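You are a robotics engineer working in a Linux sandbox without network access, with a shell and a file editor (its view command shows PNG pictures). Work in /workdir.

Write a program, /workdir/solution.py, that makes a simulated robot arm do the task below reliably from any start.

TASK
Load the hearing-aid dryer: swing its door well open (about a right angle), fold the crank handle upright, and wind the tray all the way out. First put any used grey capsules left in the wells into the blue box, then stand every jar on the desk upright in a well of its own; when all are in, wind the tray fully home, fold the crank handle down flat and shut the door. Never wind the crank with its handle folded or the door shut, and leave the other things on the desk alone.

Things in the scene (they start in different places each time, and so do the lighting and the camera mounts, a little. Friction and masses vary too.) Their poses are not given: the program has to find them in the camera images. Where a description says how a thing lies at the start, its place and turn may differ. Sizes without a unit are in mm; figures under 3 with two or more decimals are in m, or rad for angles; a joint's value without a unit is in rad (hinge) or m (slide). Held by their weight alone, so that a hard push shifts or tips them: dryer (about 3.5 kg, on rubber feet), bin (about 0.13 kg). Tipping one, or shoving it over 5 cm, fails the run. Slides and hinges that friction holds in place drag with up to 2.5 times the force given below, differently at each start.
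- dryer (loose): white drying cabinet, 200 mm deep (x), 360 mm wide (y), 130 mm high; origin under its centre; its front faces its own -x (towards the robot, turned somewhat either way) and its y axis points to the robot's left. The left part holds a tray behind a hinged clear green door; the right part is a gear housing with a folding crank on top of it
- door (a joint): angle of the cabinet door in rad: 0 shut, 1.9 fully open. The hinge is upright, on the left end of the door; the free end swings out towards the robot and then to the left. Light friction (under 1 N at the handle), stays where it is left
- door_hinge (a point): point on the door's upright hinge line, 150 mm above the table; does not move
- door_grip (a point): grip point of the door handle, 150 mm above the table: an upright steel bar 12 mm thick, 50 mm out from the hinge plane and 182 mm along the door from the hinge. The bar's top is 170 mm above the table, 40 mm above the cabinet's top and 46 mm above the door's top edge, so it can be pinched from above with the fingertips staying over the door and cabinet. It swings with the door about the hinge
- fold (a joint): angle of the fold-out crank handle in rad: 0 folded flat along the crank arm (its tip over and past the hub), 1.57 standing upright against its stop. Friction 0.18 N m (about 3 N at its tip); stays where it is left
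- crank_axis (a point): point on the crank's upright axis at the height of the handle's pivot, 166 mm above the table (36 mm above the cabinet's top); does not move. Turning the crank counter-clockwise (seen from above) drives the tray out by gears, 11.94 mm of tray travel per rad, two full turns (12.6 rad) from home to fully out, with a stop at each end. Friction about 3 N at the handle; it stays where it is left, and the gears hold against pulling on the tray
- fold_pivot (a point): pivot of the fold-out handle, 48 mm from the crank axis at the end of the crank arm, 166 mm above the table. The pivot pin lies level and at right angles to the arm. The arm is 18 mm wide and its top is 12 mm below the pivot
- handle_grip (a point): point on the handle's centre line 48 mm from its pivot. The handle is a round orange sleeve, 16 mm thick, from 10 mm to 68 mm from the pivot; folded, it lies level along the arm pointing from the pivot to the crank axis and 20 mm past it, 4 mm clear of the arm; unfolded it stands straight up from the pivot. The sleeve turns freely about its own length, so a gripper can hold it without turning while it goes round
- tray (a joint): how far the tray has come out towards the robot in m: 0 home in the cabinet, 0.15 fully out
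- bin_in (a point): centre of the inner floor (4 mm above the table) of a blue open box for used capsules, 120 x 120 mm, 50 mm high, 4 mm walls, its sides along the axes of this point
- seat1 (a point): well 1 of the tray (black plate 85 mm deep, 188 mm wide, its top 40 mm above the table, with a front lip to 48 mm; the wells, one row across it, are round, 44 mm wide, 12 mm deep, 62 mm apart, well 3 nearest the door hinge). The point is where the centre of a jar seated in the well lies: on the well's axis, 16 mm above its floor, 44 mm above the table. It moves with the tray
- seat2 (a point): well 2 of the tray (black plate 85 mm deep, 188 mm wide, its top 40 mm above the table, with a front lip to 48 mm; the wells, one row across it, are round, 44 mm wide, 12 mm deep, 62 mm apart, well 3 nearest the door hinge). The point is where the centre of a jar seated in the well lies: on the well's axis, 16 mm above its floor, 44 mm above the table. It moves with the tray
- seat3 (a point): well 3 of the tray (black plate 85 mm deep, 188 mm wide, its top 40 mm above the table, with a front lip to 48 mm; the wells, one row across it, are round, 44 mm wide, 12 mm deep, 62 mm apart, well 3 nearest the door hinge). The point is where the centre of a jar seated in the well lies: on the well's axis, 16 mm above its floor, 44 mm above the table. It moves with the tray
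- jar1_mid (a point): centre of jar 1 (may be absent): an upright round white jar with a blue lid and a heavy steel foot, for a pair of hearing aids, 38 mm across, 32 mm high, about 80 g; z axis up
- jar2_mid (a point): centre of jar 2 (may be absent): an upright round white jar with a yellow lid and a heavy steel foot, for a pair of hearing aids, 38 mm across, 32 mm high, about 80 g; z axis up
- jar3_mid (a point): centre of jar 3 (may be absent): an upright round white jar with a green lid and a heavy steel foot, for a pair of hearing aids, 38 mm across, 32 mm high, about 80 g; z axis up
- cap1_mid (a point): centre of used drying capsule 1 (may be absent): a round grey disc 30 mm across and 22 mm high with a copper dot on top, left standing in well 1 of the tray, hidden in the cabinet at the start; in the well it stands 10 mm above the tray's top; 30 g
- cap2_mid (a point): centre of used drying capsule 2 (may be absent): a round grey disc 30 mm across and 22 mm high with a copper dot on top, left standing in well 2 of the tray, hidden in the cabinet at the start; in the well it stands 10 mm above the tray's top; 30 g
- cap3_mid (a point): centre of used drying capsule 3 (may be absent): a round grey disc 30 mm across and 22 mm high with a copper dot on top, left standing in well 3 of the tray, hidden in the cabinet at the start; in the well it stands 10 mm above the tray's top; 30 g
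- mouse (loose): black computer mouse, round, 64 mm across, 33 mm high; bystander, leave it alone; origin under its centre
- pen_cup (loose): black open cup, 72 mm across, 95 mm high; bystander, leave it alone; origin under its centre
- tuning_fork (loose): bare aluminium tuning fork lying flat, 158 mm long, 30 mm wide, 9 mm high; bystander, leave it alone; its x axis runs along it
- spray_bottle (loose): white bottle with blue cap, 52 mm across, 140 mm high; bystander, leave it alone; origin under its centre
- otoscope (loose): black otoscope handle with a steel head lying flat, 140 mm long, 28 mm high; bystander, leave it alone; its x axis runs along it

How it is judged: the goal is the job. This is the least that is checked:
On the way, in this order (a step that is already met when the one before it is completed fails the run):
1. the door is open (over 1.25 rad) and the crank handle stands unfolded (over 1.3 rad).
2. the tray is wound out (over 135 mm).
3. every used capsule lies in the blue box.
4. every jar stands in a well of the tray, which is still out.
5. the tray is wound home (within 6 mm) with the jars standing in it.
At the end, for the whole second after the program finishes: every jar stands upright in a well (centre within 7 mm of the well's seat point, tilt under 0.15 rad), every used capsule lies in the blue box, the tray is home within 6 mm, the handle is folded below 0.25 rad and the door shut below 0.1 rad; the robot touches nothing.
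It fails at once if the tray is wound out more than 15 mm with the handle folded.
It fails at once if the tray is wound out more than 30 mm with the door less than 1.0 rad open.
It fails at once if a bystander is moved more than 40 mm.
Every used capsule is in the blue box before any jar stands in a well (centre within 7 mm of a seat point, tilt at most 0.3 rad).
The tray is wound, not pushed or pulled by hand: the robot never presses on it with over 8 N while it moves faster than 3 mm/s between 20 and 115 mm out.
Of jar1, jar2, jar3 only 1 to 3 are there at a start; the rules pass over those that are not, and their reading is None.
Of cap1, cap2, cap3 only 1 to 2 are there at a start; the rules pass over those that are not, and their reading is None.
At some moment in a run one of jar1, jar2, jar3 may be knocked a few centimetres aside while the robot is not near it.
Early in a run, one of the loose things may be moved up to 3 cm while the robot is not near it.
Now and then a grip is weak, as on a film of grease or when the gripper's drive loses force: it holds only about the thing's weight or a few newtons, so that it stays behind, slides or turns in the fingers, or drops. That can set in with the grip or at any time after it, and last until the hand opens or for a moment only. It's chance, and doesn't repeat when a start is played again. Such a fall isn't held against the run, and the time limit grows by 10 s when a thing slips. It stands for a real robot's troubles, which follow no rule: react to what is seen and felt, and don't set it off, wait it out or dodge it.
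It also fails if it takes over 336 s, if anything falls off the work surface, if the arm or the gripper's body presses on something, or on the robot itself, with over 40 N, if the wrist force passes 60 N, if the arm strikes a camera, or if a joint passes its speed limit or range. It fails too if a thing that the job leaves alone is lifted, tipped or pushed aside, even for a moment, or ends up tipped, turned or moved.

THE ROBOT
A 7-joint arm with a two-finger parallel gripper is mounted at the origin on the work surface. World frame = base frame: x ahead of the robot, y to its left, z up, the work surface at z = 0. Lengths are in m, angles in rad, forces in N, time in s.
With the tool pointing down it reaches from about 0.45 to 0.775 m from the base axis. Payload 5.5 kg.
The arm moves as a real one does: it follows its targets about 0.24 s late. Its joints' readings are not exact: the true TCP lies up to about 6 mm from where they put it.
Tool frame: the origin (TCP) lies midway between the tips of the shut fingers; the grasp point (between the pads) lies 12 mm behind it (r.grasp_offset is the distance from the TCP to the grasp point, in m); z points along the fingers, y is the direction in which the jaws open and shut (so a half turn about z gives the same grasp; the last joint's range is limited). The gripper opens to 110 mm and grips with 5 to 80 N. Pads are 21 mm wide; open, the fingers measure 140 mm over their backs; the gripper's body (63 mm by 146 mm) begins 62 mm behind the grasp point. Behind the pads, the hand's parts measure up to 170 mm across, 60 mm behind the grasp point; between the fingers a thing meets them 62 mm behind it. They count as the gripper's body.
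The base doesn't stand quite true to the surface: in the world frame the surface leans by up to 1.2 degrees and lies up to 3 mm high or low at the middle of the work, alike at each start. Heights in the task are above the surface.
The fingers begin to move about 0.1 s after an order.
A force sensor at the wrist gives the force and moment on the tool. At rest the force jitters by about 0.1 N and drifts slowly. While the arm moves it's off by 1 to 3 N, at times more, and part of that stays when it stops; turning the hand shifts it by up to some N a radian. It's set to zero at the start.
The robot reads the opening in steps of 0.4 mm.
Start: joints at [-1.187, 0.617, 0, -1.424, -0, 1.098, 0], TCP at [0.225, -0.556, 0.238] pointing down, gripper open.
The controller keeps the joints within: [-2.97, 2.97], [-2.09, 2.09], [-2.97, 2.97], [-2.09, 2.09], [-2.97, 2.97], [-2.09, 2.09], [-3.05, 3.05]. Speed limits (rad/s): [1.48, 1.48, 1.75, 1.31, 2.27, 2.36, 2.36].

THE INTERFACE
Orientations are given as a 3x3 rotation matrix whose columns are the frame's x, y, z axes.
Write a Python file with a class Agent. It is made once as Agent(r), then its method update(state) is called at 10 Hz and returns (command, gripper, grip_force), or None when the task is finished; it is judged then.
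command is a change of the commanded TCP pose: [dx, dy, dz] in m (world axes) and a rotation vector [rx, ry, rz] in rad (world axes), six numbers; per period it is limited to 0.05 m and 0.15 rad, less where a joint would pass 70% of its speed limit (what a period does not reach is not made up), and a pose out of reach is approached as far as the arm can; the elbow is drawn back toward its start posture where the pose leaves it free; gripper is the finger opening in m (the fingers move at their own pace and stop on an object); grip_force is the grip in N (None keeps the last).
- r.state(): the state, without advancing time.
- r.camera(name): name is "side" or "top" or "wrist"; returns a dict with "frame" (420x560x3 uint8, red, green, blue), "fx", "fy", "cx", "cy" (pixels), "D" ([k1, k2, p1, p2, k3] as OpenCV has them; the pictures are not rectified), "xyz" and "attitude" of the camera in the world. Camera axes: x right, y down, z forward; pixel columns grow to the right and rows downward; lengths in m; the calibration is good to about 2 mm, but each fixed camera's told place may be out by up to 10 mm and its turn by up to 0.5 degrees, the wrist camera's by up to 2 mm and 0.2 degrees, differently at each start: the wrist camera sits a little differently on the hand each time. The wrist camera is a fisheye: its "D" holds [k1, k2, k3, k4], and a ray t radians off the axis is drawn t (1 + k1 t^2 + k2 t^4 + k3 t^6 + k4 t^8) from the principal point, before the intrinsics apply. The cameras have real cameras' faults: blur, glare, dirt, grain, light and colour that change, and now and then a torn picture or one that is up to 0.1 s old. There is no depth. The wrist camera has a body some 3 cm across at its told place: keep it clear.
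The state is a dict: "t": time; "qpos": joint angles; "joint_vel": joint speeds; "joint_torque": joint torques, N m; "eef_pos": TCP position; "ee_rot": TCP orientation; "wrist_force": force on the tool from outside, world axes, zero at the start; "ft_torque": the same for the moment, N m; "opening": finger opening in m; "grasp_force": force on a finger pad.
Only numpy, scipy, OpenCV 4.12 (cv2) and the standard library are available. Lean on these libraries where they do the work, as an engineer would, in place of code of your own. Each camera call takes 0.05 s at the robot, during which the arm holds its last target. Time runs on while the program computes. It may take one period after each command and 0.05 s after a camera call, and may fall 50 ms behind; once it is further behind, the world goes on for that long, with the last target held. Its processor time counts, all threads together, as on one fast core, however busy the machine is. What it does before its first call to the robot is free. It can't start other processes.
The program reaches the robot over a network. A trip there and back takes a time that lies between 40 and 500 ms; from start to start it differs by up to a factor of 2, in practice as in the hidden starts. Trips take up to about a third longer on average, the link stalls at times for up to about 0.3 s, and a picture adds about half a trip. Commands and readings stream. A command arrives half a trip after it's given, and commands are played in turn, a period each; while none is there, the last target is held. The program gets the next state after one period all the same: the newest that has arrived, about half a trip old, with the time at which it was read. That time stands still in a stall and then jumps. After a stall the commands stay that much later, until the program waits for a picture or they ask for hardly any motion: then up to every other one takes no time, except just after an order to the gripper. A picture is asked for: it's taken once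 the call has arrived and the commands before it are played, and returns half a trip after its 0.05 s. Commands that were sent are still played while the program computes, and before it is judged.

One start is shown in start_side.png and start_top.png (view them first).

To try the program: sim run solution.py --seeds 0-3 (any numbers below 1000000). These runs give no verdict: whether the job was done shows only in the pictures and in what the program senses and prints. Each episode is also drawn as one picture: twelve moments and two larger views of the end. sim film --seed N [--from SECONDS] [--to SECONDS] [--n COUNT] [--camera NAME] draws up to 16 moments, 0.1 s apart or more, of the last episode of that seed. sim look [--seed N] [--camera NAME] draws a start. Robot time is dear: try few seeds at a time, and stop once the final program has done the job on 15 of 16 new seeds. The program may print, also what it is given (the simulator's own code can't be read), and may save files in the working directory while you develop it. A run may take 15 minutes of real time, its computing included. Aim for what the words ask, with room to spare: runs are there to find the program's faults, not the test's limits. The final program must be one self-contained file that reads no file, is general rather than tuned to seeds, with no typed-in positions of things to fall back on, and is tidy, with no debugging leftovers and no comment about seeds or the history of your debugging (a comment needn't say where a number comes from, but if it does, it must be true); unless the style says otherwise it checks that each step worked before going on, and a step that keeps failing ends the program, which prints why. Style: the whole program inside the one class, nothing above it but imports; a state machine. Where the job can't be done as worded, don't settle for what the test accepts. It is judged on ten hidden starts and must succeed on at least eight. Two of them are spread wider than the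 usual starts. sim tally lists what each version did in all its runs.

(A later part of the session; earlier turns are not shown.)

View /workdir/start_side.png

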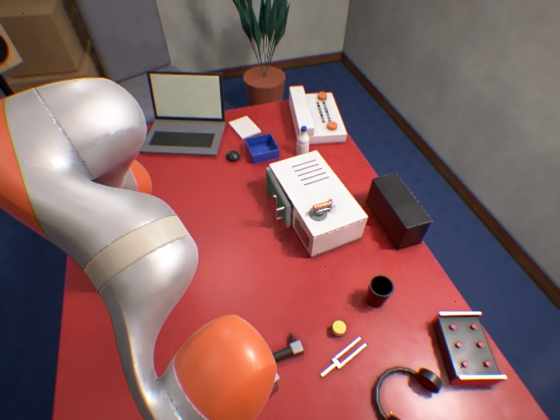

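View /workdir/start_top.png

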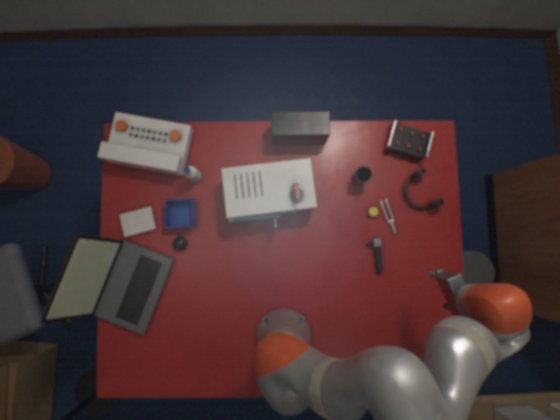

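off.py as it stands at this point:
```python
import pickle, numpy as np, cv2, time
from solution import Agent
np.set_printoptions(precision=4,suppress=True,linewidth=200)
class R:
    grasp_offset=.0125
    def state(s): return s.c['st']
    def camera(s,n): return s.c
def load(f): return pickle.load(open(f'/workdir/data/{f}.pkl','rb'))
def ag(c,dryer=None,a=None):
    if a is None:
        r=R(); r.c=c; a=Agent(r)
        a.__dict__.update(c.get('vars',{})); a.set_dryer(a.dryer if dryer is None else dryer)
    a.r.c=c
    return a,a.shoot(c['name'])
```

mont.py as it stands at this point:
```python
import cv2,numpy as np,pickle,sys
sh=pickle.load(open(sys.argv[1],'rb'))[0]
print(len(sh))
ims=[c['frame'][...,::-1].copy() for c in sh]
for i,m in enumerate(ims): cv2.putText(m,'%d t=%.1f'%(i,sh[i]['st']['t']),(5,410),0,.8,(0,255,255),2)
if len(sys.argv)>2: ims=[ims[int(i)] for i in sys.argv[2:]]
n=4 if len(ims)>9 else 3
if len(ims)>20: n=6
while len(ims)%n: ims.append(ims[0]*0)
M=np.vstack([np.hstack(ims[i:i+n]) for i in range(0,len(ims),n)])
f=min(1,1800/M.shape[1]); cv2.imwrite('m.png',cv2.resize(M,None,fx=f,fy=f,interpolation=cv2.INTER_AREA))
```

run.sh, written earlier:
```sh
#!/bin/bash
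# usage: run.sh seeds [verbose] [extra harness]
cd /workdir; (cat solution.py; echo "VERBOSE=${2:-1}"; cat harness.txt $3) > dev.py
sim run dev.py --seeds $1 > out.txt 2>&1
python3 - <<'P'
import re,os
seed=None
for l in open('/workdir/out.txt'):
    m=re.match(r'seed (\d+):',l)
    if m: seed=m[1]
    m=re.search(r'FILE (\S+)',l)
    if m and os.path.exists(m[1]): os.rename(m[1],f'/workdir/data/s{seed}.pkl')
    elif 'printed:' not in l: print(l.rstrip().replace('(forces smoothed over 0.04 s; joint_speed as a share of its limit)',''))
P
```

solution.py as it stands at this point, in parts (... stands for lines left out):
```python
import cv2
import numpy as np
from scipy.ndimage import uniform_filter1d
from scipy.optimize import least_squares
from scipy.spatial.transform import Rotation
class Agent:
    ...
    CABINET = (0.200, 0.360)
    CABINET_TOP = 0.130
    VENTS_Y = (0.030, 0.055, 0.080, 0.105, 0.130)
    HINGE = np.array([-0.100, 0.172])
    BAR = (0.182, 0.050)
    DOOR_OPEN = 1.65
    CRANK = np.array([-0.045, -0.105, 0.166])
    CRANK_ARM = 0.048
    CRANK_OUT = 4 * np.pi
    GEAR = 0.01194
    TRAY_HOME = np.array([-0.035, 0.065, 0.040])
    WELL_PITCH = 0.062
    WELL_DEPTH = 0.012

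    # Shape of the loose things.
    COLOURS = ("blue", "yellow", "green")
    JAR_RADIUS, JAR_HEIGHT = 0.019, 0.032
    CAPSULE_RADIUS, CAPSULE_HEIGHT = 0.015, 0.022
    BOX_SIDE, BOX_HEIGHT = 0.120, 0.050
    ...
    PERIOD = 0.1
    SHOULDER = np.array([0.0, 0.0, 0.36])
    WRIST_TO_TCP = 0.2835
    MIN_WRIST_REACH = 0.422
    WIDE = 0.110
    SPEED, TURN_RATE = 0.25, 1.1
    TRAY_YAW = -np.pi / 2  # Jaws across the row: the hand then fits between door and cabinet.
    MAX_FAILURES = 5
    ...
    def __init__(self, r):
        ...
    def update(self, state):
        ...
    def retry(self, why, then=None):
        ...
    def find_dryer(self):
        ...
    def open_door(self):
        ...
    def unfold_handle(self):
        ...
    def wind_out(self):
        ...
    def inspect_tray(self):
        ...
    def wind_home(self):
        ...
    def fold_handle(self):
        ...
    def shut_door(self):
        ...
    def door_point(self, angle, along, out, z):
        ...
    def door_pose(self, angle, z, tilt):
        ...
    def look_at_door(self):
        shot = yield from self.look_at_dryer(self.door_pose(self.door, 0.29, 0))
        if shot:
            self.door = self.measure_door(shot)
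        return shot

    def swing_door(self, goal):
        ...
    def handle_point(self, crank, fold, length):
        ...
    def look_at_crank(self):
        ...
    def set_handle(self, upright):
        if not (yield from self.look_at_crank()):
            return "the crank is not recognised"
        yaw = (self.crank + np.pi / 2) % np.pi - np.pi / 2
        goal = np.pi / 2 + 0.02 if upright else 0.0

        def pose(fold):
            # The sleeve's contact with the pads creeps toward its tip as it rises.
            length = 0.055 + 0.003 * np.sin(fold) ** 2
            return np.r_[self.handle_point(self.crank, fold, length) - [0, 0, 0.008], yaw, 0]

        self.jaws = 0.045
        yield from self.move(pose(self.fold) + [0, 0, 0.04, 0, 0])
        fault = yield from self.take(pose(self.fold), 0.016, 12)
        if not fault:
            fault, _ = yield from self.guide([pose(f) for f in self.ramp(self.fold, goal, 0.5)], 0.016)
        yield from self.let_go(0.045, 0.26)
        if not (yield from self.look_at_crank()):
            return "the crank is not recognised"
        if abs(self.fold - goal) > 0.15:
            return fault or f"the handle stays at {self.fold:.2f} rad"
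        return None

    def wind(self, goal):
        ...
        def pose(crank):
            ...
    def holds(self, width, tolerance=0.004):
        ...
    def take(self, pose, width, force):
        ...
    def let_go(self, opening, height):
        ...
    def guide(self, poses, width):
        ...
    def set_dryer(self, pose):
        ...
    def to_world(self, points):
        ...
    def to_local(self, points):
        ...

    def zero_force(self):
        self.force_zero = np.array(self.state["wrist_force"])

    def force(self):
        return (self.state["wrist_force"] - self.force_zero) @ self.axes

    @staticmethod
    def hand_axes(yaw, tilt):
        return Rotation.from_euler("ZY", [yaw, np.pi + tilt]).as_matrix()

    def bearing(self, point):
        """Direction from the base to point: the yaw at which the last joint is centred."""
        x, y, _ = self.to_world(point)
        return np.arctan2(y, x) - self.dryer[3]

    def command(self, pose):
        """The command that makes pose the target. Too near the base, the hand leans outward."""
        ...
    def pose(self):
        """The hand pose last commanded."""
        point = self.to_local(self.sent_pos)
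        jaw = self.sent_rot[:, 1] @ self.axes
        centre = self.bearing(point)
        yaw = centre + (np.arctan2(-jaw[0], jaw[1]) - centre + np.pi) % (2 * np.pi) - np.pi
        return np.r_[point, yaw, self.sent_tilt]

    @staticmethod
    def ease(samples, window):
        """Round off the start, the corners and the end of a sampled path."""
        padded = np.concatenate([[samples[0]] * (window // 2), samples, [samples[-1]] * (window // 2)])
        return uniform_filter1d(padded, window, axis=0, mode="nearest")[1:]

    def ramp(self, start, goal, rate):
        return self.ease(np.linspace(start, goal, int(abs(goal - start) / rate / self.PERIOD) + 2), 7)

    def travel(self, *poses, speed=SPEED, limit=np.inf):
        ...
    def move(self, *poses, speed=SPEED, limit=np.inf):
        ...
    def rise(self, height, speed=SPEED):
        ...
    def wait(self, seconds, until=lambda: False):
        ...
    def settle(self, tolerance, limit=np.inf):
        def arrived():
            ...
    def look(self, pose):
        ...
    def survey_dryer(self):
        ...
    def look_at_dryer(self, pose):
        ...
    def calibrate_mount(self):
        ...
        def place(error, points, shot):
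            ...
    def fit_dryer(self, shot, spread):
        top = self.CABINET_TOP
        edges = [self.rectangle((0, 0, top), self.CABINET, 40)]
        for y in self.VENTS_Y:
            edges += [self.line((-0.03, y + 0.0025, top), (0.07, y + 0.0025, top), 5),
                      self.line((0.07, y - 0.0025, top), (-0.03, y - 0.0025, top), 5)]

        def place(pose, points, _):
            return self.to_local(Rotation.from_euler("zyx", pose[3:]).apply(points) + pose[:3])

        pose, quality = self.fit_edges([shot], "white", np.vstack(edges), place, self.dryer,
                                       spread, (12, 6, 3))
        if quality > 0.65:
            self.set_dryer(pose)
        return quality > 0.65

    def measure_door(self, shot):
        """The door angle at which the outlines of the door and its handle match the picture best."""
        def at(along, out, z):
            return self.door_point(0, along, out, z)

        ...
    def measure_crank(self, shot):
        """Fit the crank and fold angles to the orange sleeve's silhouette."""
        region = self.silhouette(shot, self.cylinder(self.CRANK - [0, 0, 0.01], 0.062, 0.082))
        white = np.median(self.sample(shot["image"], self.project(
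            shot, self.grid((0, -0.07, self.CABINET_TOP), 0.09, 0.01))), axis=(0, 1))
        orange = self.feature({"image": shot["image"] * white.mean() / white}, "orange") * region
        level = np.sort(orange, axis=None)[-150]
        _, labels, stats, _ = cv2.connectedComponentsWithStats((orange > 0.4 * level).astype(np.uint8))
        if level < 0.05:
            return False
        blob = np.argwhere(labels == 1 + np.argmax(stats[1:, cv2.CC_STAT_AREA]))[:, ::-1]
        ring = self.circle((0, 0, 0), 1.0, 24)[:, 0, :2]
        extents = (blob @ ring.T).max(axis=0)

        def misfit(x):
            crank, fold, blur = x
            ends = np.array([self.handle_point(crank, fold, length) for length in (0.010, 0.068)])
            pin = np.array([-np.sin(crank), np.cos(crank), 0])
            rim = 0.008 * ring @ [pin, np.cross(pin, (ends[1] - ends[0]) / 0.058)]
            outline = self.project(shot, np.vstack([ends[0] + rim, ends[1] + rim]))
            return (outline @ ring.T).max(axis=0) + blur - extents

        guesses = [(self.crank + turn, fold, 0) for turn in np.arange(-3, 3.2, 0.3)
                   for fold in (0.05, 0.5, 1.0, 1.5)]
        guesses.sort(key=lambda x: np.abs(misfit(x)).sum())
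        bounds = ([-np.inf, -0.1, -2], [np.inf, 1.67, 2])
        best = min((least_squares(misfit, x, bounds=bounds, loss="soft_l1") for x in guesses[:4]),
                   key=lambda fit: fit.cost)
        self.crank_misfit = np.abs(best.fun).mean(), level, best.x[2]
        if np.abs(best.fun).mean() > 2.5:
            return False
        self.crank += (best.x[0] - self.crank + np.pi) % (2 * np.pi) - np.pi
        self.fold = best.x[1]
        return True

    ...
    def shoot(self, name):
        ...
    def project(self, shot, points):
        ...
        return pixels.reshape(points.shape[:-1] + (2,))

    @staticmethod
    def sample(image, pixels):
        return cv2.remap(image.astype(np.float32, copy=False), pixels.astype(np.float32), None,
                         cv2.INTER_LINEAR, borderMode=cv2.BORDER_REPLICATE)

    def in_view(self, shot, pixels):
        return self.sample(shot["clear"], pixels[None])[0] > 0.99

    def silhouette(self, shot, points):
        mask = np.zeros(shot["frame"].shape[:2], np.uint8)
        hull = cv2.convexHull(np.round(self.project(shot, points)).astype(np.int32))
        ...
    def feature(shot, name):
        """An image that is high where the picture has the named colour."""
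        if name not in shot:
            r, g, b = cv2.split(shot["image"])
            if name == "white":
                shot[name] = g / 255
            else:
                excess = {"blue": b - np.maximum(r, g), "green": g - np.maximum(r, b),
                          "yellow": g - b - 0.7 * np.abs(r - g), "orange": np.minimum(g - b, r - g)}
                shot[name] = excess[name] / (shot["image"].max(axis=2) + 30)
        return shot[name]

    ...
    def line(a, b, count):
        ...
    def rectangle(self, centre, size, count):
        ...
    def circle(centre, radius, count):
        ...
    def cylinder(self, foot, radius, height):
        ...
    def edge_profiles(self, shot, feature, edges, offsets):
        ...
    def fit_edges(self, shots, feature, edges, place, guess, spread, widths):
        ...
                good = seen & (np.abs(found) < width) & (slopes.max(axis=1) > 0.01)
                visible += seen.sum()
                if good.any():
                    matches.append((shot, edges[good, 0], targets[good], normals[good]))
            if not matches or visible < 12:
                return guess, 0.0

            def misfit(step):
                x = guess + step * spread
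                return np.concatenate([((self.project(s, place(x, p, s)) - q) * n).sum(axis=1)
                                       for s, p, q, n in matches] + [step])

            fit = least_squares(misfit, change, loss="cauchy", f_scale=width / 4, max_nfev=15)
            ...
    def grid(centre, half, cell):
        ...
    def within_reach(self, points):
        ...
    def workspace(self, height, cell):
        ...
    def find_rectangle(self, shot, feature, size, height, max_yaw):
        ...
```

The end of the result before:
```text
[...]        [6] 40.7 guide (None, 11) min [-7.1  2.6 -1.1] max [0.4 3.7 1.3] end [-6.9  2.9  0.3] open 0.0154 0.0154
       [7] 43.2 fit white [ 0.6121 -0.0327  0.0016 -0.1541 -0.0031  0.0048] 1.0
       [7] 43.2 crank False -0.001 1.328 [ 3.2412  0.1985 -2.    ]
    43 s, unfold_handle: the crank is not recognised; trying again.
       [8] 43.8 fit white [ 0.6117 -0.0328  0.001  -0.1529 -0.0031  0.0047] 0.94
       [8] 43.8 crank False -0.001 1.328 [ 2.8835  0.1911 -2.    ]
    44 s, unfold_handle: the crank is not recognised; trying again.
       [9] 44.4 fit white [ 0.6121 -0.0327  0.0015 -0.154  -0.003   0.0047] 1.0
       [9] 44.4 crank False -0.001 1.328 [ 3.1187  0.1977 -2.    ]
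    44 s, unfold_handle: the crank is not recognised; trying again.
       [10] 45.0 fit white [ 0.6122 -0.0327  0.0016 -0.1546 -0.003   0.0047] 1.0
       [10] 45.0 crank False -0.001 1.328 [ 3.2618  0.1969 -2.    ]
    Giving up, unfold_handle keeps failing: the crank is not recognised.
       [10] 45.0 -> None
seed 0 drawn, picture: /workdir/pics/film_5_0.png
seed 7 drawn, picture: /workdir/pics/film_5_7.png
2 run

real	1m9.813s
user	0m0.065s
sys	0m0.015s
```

```bash
cd /workdir; cat > t3.py <<'E'
from off import *
rows=[]
for f in('s0','s7'):
  sh,_=load(f); out=[]; o2=[]
  for i in (3,4,5,7):
    a,s=ag(sh[i]); a.fit_dryer(s,[0.003, 0.003, 0.001, 0.01, 0.0005, 0.0005])
    im=s['frame'][...,::-1].copy()
    for p in a.project(s,np.vstack([a.rectangle((0,0,.13),a.CABINET,10)[:,0],[a.handle_point(0,f,l) for f in (0,1.57) for l in(.01,.068)]])): cv2.circle(im,tuple(map(int,p.round())),1,(0,255,0),-1)
    out.append(im); o2.append(np.dstack([np.clip(a.feature(s,'orange')*1000,0,255).astype('u1')]*3))
  rows+= [np.hstack(out)[:340],np.hstack(o2)[:250]]
cv2.imwrite('m.png',cv2.resize(np.vstack(rows),None,fx=.85,fy=.85))
E
python3 t3.py
```

View /workdir/m.png

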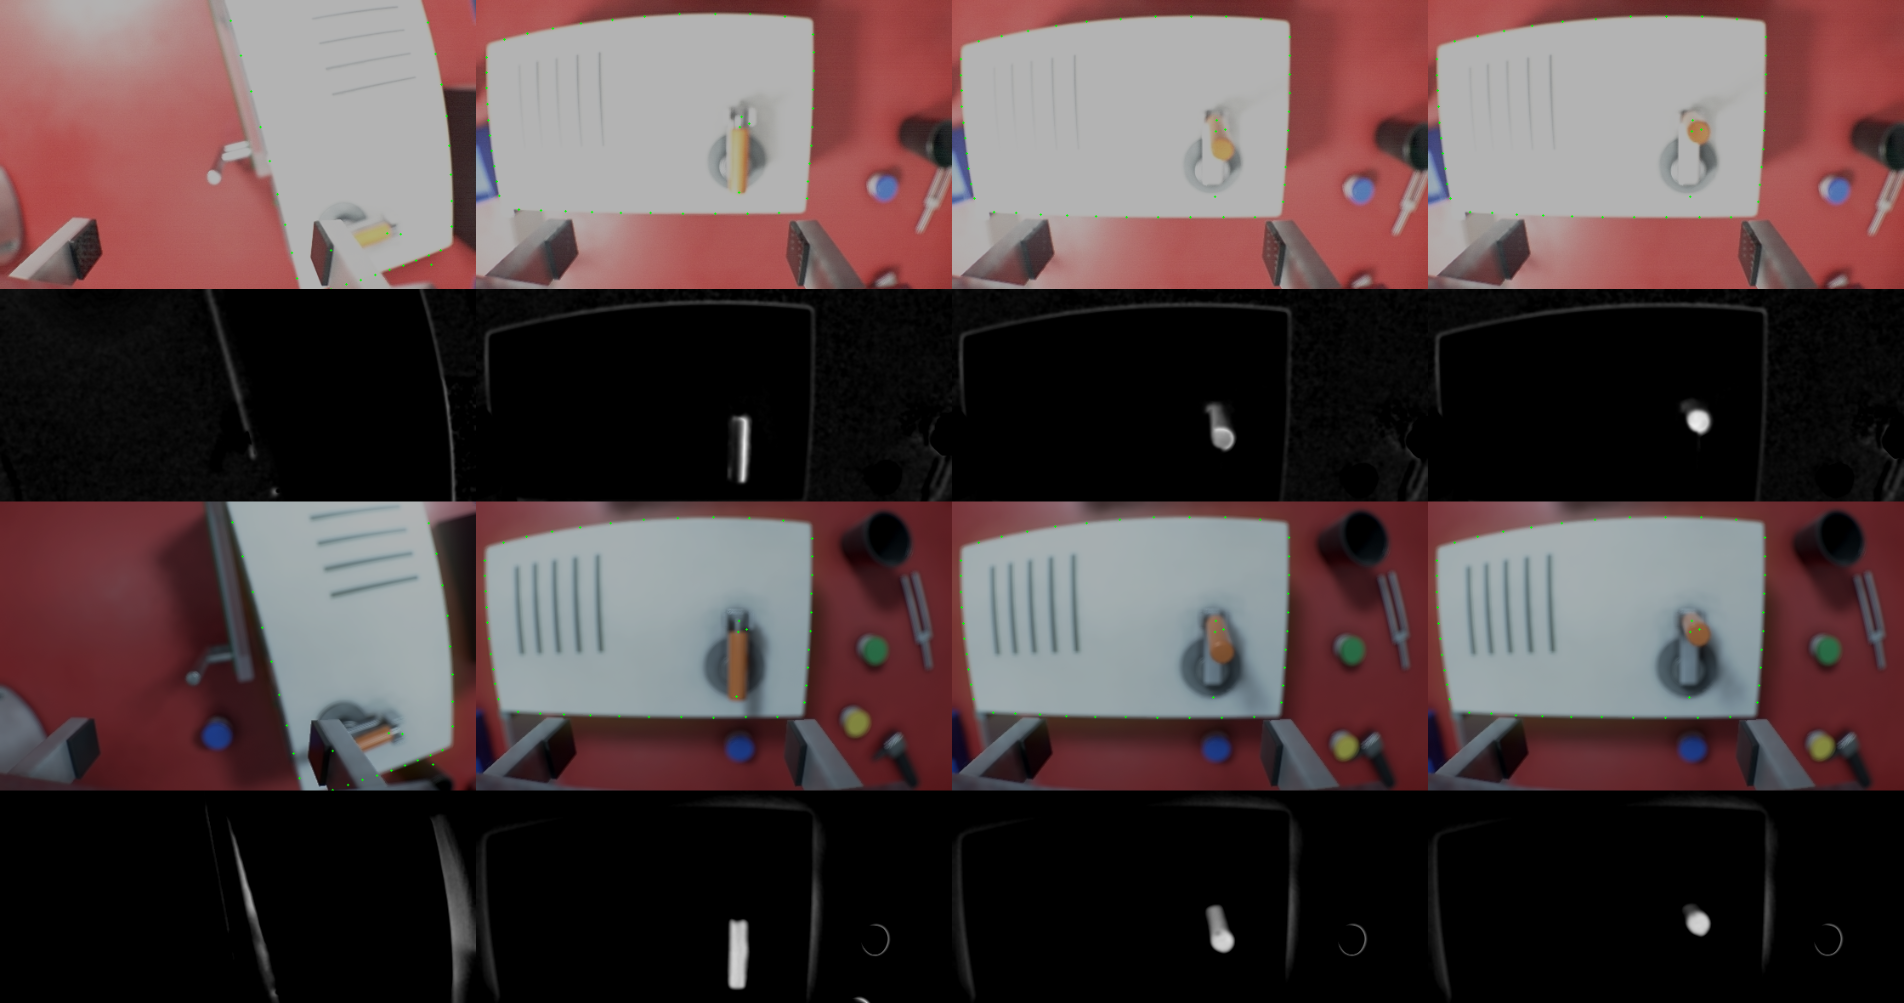

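```bash
cd /workdir; python3 - <<'E'
s=open('solution.py').read()
def rep(a,b):
    global s
    assert s.count(a)==1,a
    s=s.replace(a,b)
rep('np.minimum(g - b, r - g)','np.minimum(g - b, 3 * (r - g))')
rep('''        goal = np.pi / 2 + 0.02 if upright else 0.0

        def pose(fold):
            # The sleeve's contact with the pads creeps toward its tip as it rises.
            length = 0.055 + 0.003 * np.sin(fold) ** 2
            return np.r_[self.handle_point(self.crank, fold, length) - [0, 0, 0.008], yaw, 0]
''','''        goal = np.pi / 2 + 0.03 if upright else 0.0
        # The sleeve swivels between the pads about its tip, so the hand follows the tip's arc.
        offset = [0.003 * np.cos(self.crank), 0.003 * np.sin(self.crank), -0.008]

        def pose(fold):
            return np.r_[self.handle_point(self.crank, fold, self.SLEEVE[1]) + offset, yaw, 0]
''')
rep("    CRANK_OUT =","    SLEEVE = (0.010, 0.068)\n    CRANK_OUT =")
a=s.index("        _, labels, stats, _ = cv2.connectedComponentsWithStats((orange"); b=s.index("        self.crank_misfit")
s=s[:a]+'''        mask = (orange > max(0.3 * level, 0.02)).astype(np.uint8)
        mask = cv2.morphologyEx(cv2.morphologyEx(mask, cv2.MORPH_CLOSE, self.disc(7)), cv2.MORPH_OPEN, self.disc(4))
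        count, labels, stats, _ = cv2.connectedComponentsWithStats(mask)
        if count < 2:
            return False
        blob = np.argwhere(labels == 1 + np.argmax(stats[1:, cv2.CC_STAT_AREA]))[:, ::-1]
        ring = self.circle((0, 0, 0), 1.0, 24)[:, 0, :2]
        extents = (blob @ ring.T).max(axis=0)

        def misfit(x):
            # Seen end on, the sleeve's side mirrors the cabinet: a share of its length is pale.
            crank, fold, blur, pale = x
            lengths = self.SLEEVE[0] + 0.05 * pale * np.sin(fold) ** 4, self.SLEEVE[1]
            foot, tip = (self.handle_point(crank, fold, length) for length in lengths)
            pin = np.array([-np.sin(crank), np.cos(crank), 0])
            rim = 0.008 * ring @ [pin, np.cross(pin, tip - foot) / np.linalg.norm(tip - foot)]
            outline = self.project(shot, np.vstack([foot + rim, tip + rim]))
            return np.r_[(outline @ ring.T).max(axis=0) + blur - extents, pale]

        guesses = [(self.crank + turn, fold, 0, 0.3) for turn in np.arange(-3, 3.2, 0.3)
                   for fold in (0.05, 0.5, 1.0, 1.5)]
        guesses.sort(key=lambda x: np.abs(misfit(x)).sum())
        bounds = ([-np.inf, 0, -3, 0], [np.inf, np.pi / 2, 3, 1])
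        best = min((least_squares(misfit, x, bounds=bounds, loss="soft_l1", max_nfev=20)
                    for x in guesses[:4]), key=lambda fit: fit.cost)
'''+s[b:]
rep("level, best.x[2]","level, *best.x[2:]")
rep('''    def in_view(''','''    @staticmethod
    def disc(radius):
        return cv2.getStructuringElement(cv2.MORPH_ELLIPSE, (2 * round(radius) + 1,) * 2)

    def in_view(''')
rep('''        def place(pose, points, _):
            return self.to_local(Rotation.from_euler("zyx", pose[3:]).apply(points) + pose[:3])

        pose, quality = self.fit_edges([shot], "white", np.vstack(edges), place, self.dryer,
                                       spread, (12, 6, 3))
        if quality > 0.65:
            self.set_dryer(pose)
        return quality > 0.65
''','''        def place(x, points, _):
            # x is the pose and how far an overexposed top seems to swell past its outline.
            outward = np.sign(points) * (np.abs(points) > np.r_[self.CABINET, 1] / 2 - 1e-6)
            swollen = points + x[6] * outward
            return self.to_local(Rotation.from_euler("zyx", x[3:6]).apply(swollen) + x[:3])

        x, quality = self.fit_edges([shot], "white", np.vstack(edges), place, np.r_[self.dryer, 0],
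                                    np.r_[spread, 0.001], (12, 6, 3))
        if quality > 0.65:
            self.set_dryer(x[:6])
        self.dbg = x, quality
        return quality > 0.65
''')
rep("self.look_at_dryer(self.door_pose(self.door, 0.29, 0))","self.look_at_dryer([-0.14 - 0.04 * self.door, 0.04 + 0.08 * self.door, 0.34, 1.3 - 0.8 * self.door, 0])")
open('solution.py','w').write(s)
E
cat > t4.py <<'E'
from off import *
import sys
for f in sys.argv[1:]:
  sh,_=load(f); a,s=ag(sh[3]); s=ag(sh[2],a=a)[1]; a.fit_dryer(s,[0.02, 0.02, 0.01, 0.1, 0.02, 0.02]); print(a.dbg)
  for c in sh[3:]:
    s=ag(c,a=a)[1]; a.fit_dryer(s,[0.003, 0.003, 0.001, 0.01, 0.0005, 0.0005])
    print(a.dbg[0],round(a.dbg[1],2),a.measure_crank(s),round(a.crank,3),round(a.fold,3),np.array(a.crank_misfit))
E
python3 t4.py s0 s7
```

```text
(array([0.6456, 0.0228, 0.0029, 0.0627, 0.0041, 0.0091, 0.0011]), np.float64(0.9952380952380953))
[0.6449 0.0231 0.0033 0.0604 0.0041 0.0089 0.0017] 0.83 False 0.0 0.0 [3.4513 0.1813 3.     1.    ]
[0.6456 0.0244 0.0019 0.0639 0.0041 0.0171 0.0015] 0.94 True -0.025 0.031 [ 0.8208  0.2459 -2.1871  0.0002]
[0.6456 0.0244 0.0018 0.0636 0.0041 0.0171 0.0016] 0.9 True 0.012 1.353 [ 0.9766  0.2756 -1.9594  0.0656]
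[0.6456 0.0244 0.0018 0.0638 0.0042 0.0171 0.0015] 0.94 True 0.021 1.358 [ 1.0126  0.2644 -1.6084  0.0886]
[0.6456 0.0244 0.0017 0.0636 0.0042 0.0171 0.0015] 0.95 True 0.014 1.533 [ 0.3798  0.228  -1.0386  0.9219]
[0.6456 0.0244 0.002  0.0638 0.0042 0.017  0.0017] 0.81 True 0.012 1.535 [ 0.3384  0.2523 -1.4208  0.9721]
[0.6456 0.0244 0.0018 0.0637 0.0042 0.017  0.0014] 0.94 True 0.014 1.532 [ 0.3719  0.2279 -1.0985  0.9282]
[0.6456 0.0244 0.0018 0.0636 0.0042 0.017  0.0016] 0.92 True 0.013 1.532 [ 0.3989  0.2363 -1.1345  0.9443]
(array([ 0.612 , -0.0333,  0.0011, -0.1558, -0.0025,  0.0042,  0.0002]), np.float64(1.0))
[ 0.6128 -0.0334  0.0019 -0.1528 -0.0025  0.0041  0.0005] 1.0 False 0.0 0.0 [5.2564 0.2093 3.     0.9813]
[ 0.6121 -0.0328  0.0019 -0.1543 -0.0025  0.0042 -0.0001] 1.0 True -0.015 0.04 [ 0.4736  0.197  -1.094   0.0001]
[ 0.6121 -0.0328  0.0017 -0.1542 -0.0025  0.0043 -0.    ] 1.0 True 0.003 1.34 [ 0.5342  0.1978 -0.6278  0.0961]
[ 0.6121 -0.0327  0.0016 -0.1543 -0.0024  0.0043  0.    ] 1.0 True 0.001 1.339 [ 0.6081  0.196  -0.7287  0.0938]
[ 0.612  -0.0328  0.0016 -0.1542 -0.0024  0.0043 -0.    ] 1.0 True -0.003 1.504 [ 0.6535  0.1985 -1.8812  0.5356]
[ 0.6117 -0.033   0.0017 -0.1529 -0.0023  0.0042 -0.0004] 0.97 True 0.006 1.51 [ 0.5764  0.1912 -1.5978  0.2675]
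[ 0.6121 -0.0328  0.0016 -0.1539 -0.0023  0.0042 -0.0001] 1.0 True -0.001 1.505 [ 0.6217  0.1977 -1.7567  0.4076]
[ 0.6121 -0.0328  0.0016 -0.1545 -0.0022  0.0042  0.    ] 1.0 True -0.006 1.504 [ 0.5973  0.1969 -1.9375  0.5545]
```

```bash
cd /workdir; cat > ed.py <<'E'
class Ed:
    def __init__(s,f='/workdir/solution.py'): s.f=f; s.s=open(f).read()
    def rep(s,a,b,n=1):
        assert s.s.count(a)==n,(s.s.count(a),a)
        s.s=s.s.replace(a,b)
    def between(s,a,b,new):
        i=s.s.index(a); j=s.s.index(b,i); s.s=s.s[:i]+new+s.s[j:]
    def save(s): open(s.f,'w').write(s.s)
E
python3 - <<'E'
from ed import Ed
e=Ed()
e.between("            def misfit(step):","    @staticmethod\n    def grid",'''            def distances(step):
                return np.concatenate([((self.project(s, place(guess + step * spread, p, s)) - q) * n).sum(1)
                                       for s, p, q, n in matches])

            def misfit(step):
                # Cauchy loss for the edges only: the pull toward guess stays quadratic.
                ratio = distances(step) / (width / 4)
                return np.r_[width / 4 * np.sign(ratio) * np.sqrt(np.log1p(ratio ** 2)), step]

            change = least_squares(misfit, change, method="lm", ftol=1e-4, max_nfev=100).x
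        return guess + change * spread, np.sum(np.abs(distances(change)) < 1.2) / visible

''')
e.save()
E
python3 t4.py s0 | head -4;  ./run.sh 3,11
```

```text
(array([0.6456, 0.0228, 0.003 , 0.0628, 0.0045, 0.009 , 0.001 ]), np.float64(0.9952380952380953))
[0.6448 0.0231 0.0036 0.0607 0.0044 0.0089 0.0016] 0.83 False 0.0 0.0 [3.4445 0.1813 3.     1.    ]
[0.6457 0.0238 0.0031 0.0634 0.0045 0.0092 0.001 ] 0.85 True -0.033 0.024 [ 0.932   0.2459 -2.244   0.0002]
[0.6457 0.0238 0.0031 0.0636 0.0045 0.0094 0.0011] 0.83 True -0.011 1.359 [ 1.1098  0.2756 -1.7972  0.0741]
seed 3: ran (139.52 s, 0.92 s of it while the program computed)
  peaks : {'wrist_N': 13.15, 'joint_speed': 0.51}
       [1] 0.3 -> find_dryer
       [2] 7.9 fit None [-0.0001 -0.0001  0.0011] 0.98
       [2] 7.9 fit white [ 0.6538 -0.0085  0.0018 -0.0497 -0.0009  0.0056 -0.    ] 1.0
       [2] 7.9 -> open_door
       [3] 12.8 fit white [ 0.6537 -0.0095  0.0022 -0.0499 -0.0009  0.0056  0.0004] 1.0
       [3] 12.8 door 0.0 -> 0.024
       [3] 17.0 take None 0.0115 12.0 [-0.1 -0.2  1. ]
       [3] 22.8 guide (None, 42) min [-10.2  -7.1  -2.2] max [1.3 3.1 5. ] end [-0.6  1.1 -1.5] open 0.0115 0.0115
       [3] 24.1 -> unfold_handle
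       [4] 27.5 fit white [ 0.6541 -0.008   0.0024 -0.0492 -0.0009  0.0058 -0.0002] 1.0
       [4] 27.5 crank True -0.02 0.032 [ 0.54    0.1816 -1.3357  0.0002]
       [4] 31.2 take None 0.0154 12.0 [-0.2  1.4  0.5]
       [4] 35.3 guide (None, 37) min [-10.5   0.8  -8.9] max [2.2 3.4 8.6] end [-8.1  3.3  7.1] open 0.0150 0.0154
       [5] 37.7 fit white [ 0.6542 -0.0082  0.0025 -0.0492 -0.0008  0.0059 -0.0003] 1.0
       [5] 37.7 crank True 0.01 1.441 [ 0.6552  0.1684 -0.7414  0.1064]
    38 s, unfold_handle: the handle stays at 1.44 rad; trying again.
       [6] 38.2 fit white [ 0.6541 -0.0082  0.0024 -0.0491 -0.0008  0.0061 -0.0003] 1.0
       [6] 38.2 crank True 0.01 1.439 [ 0.6795  0.1685 -0.9041  0.083 ]
       [6] 41.6 take None 0.0154 12.0 [0.2 0.7 0.8]
       [6] 42.8 guide (None, 9) min [-7.6  0.6 -0.5] max [0.3 1.2 0.9] end [-7.6  1.1  0.4] open 0.0154 0.0154
       [7] 45.2 fit white [ 0.6542 -0.0082  0.0024 -0.0492 -0.0008  0.0062 -0.0003] 1.0
       [7] 45.2 crank True 0.001 1.557 [ 0.543   0.1781 -1.0046  0.4472]
       [7] 45.2 -> wind_out
       [7] 48.6 take None 0.0154 35.0 [-0.4  2.4  1.5]
       [7] 63.5 guide (None, 145) min [-5.4 -5.  -2.7] max [5.1 5.2 2.4] end [ 2.2 -2.7  1.2] open 0.0154 0.0154
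       [8] 66.0 fit white [ 0.6541 -0.008   0.0023 -0.0496 -0.0008  0.0063 -0.0001] 1.0
       [8] 66.0 crank True 12.551 1.556 [ 0.527   0.1791 -1.0806  0.3362]
       [8] 66.0 -> inspect_tray
       [17] 91.7 fit white [ 0.6542 -0.008   0.0023 -0.0496 -0.0007  0.0065 -0.0001] 1.0
       [17] 91.7 crank True 12.554 1.556 [ 0.6039  0.1803 -1.0019  0.3561]
       [17] 91.7 -> wind_home
       [17] 95.5 take None 0.0154 35.0 [-0.3  0.8  1.1]
       [17] 110.4 guide (None, 145) min [-6.  -5.1 -4.7] max [5.4 5.8 3.8] end [ 2.6  2.4 -0.4] open 0.0154 0.0154
       [18] 113.0 fit white [ 0.6542 -0.0081  0.0024 -0.0492 -0.0007  0.0066 -0.0002] 1.0
       [18] 113.0 crank True 0.01 1.557 [ 0.4128  0.1783 -0.9369  0.6429]
       [18] 113.0 -> fold_handle
       [19] 113.6 fit white [ 0.6541 -0.0081  0.0024 -0.0492 -0.0007  0.0068 -0.0003] 1.0
       [19] 113.6 crank True 0.012 1.559 [ 0.5044  0.1787 -0.874   0.5791]
       [19] 117.0 take None 0.0154 12.0 [-0.2  1.5  1. ]
       [19] 121.0 guide (None, 37) min [-7.9  0.3  0.9] max [ 8.1  1.8 11.7] end [-7.7  1.2  9.7] open 0.0154 0.0154
       [20] 124.2 fit white [ 0.6542 -0.008   0.0023 -0.0498 -0.0007  0.007  -0.0001] 1.0
       [20] 124.2 crank True -0.01 0.086 [ 0.5791  0.177  -0.5416  0.0013]
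       [20] 124.2 -> shut_door
       [21] 126.7 fit white [ 0.6535 -0.0084  0.0023 -0.0506 -0.0007  0.007   0.    ] 1.0
       [21] 126.7 door 1.65 -> 1.6340000000000003
       [21] 130.6 take None 0.0115 12.0 [-0.3 -0.1  0.8]
       [21] 136.7 guide (None, 42) min [-3.  -0.9 -4. ] max [1.4 7.7 5.2] end [1.3 7.6 0.3] open 0.0115 0.0115
    Done
       [21] 138.0 -> None
seed 11: ran (131.72 s, 0.83 s of it while the program computed)
  peaks : {'wrist_N': 19.17, 'joint_speed': 0.52}
       [1] 0.3 -> find_dryer
       [2] 8.2 fit None [-0.0017  0.0004 -0.0004] 0.98
       [2] 8.2 fit white [ 0.6408  0.0128  0.0024 -0.0511 -0.0054 -0.0039 -0.0001] 1.0
       [2] 8.2 -> open_door
       [3] 13.1 fit white [ 0.6416  0.0127  0.0027 -0.0519 -0.0055 -0.0039  0.0004] 1.0
       [3] 13.1 door 0.0 -> 0.024
       [3] 17.2 take None 0.0115 12.0 [-0.2 -0.1  0.3]
       [3] 22.5 guide (None, 42) min [-12.9  -9.3  -0.3] max [ 1.2  1.  13.6] end [-1.6 -1.8  0. ] open 0.0115 0.0115
       [3] 23.9 -> unfold_handle
       [4] 27.8 fit white [ 0.6415  0.0137  0.0034 -0.051  -0.0055 -0.0037 -0.0007] 0.99
       [4] 27.8 crank True -0.005 0.0 [ 0.4465  0.1203 -1.6564  0.0001]
       [4] 31.5 take None 0.0154 12.0 [-0.6  2.6  0.3]
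       [4] 35.8 guide (None, 38) min [-7.4 -0.  -7.3] max [1.4 2.6 4.3] end [-5.9  0.8  4.2] open 0.0150 0.0154
       [5] 38.2 fit white [ 0.6415  0.0135  0.0034 -0.0508 -0.0055 -0.0035 -0.0007] 1.0
       [5] 38.2 crank True -0.001 1.519 [ 0.5207  0.1167 -1.7655  0.6611]
       [5] 38.2 -> wind_out
       [5] 41.8 take None 0.0154 35.0 [-0.2  2.6  1. ]
       [5] 56.7 guide (None, 145) min [-3.6 -4.1 -6.4] max [6.7 4.1 4.1] end [-0.6 -2.6  3.9] open 0.0154 0.0154
       [6] 59.4 fit white [ 0.6413  0.0137  0.003  -0.0504 -0.0055 -0.0032 -0.0004] 0.99
       [6] 59.4 crank True 12.543 1.555 [ 0.507   0.1232 -1.7243  0.5211]
       [6] 59.4 -> inspect_tray
       [15] 84.4 fit white [ 0.6414  0.0136  0.0031 -0.0501 -0.0055 -0.003  -0.0006] 0.99
       [15] 84.4 crank True 12.548 1.556 [ 0.499   0.1223 -1.661   0.4812]
       [15] 84.4 -> wind_home
       [15] 87.9 take None 0.0154 35.0 [-0.2  0.7  1.5]
       [15] 102.7 guide (None, 145) min [-3.5 -3.4 -6.2] max [4.4 4.5 7.6] end [ 0.6  2.8 -3.3] open 0.0154 0.0154
       [16] 105.3 fit white [ 0.6415  0.0136  0.0032 -0.0506 -0.0055 -0.0028 -0.0006] 1.0
       [16] 105.3 crank True 0.011 1.565 [ 0.3627  0.1237 -1.6616  0.6882]
       [16] 105.3 -> fold_handle
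       [17] 105.9 fit white [ 0.6416  0.0136  0.0035 -0.0504 -0.0055 -0.0026 -0.0009] 0.99
       [17] 105.9 crank True 0.015 1.566 [ 0.2574  0.1195 -1.5854  0.843 ]
       [17] 109.2 take None 0.015 12.0 [-0.4  0.9  1.2]
       [17] 113.3 guide (None, 37) min [-2.8  0.5  0.8] max [5.3 2.2 7.8] end [-2.8  2.   6.6] open 0.0150 0.0154
       [18] 116.2 fit white [ 0.6416  0.0136  0.0035 -0.0507 -0.0055 -0.0024 -0.0008] 0.99
       [18] 116.2 crank True 0.005 0.037 [ 0.447   0.1198 -1.463   0.0002]
       [18] 116.2 -> shut_door
       [19] 118.9 fit white [ 0.6383  0.0121  0.0035 -0.0624 -0.0055 -0.0024  0.0002] 0.91
       [19] 118.9 door 1.65 -> 1.6180000000000003
       [19] 123.0 take None 0.0115 12.0 [-0.6 -0.1  0.9]
       [19] 129.1 guide (None, 41) min [ -1.2  -0.1 -12.1] max [3.1 7.5 1. ] end [ 1.5  7.4 -2. ] open 0.0115 0.0115
    Done
       [19] 130.3 -> None
seed 3 drawn, picture: /workdir/pics/film_7_3.png
seed 11 drawn, picture: /workdir/pics/film_7_11.png
2 run
```

```bash
cd /workdir; python3 mont.py data/s3.pkl 9 10 11 12 13 14 15 16 21; cp m.png m2.png; python3 mont.py data/s11.pkl 7 8 9 10 11 12 13 14 19
```

View /workdir/m2.png

View /workdir/m.png

```text
22
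20
```

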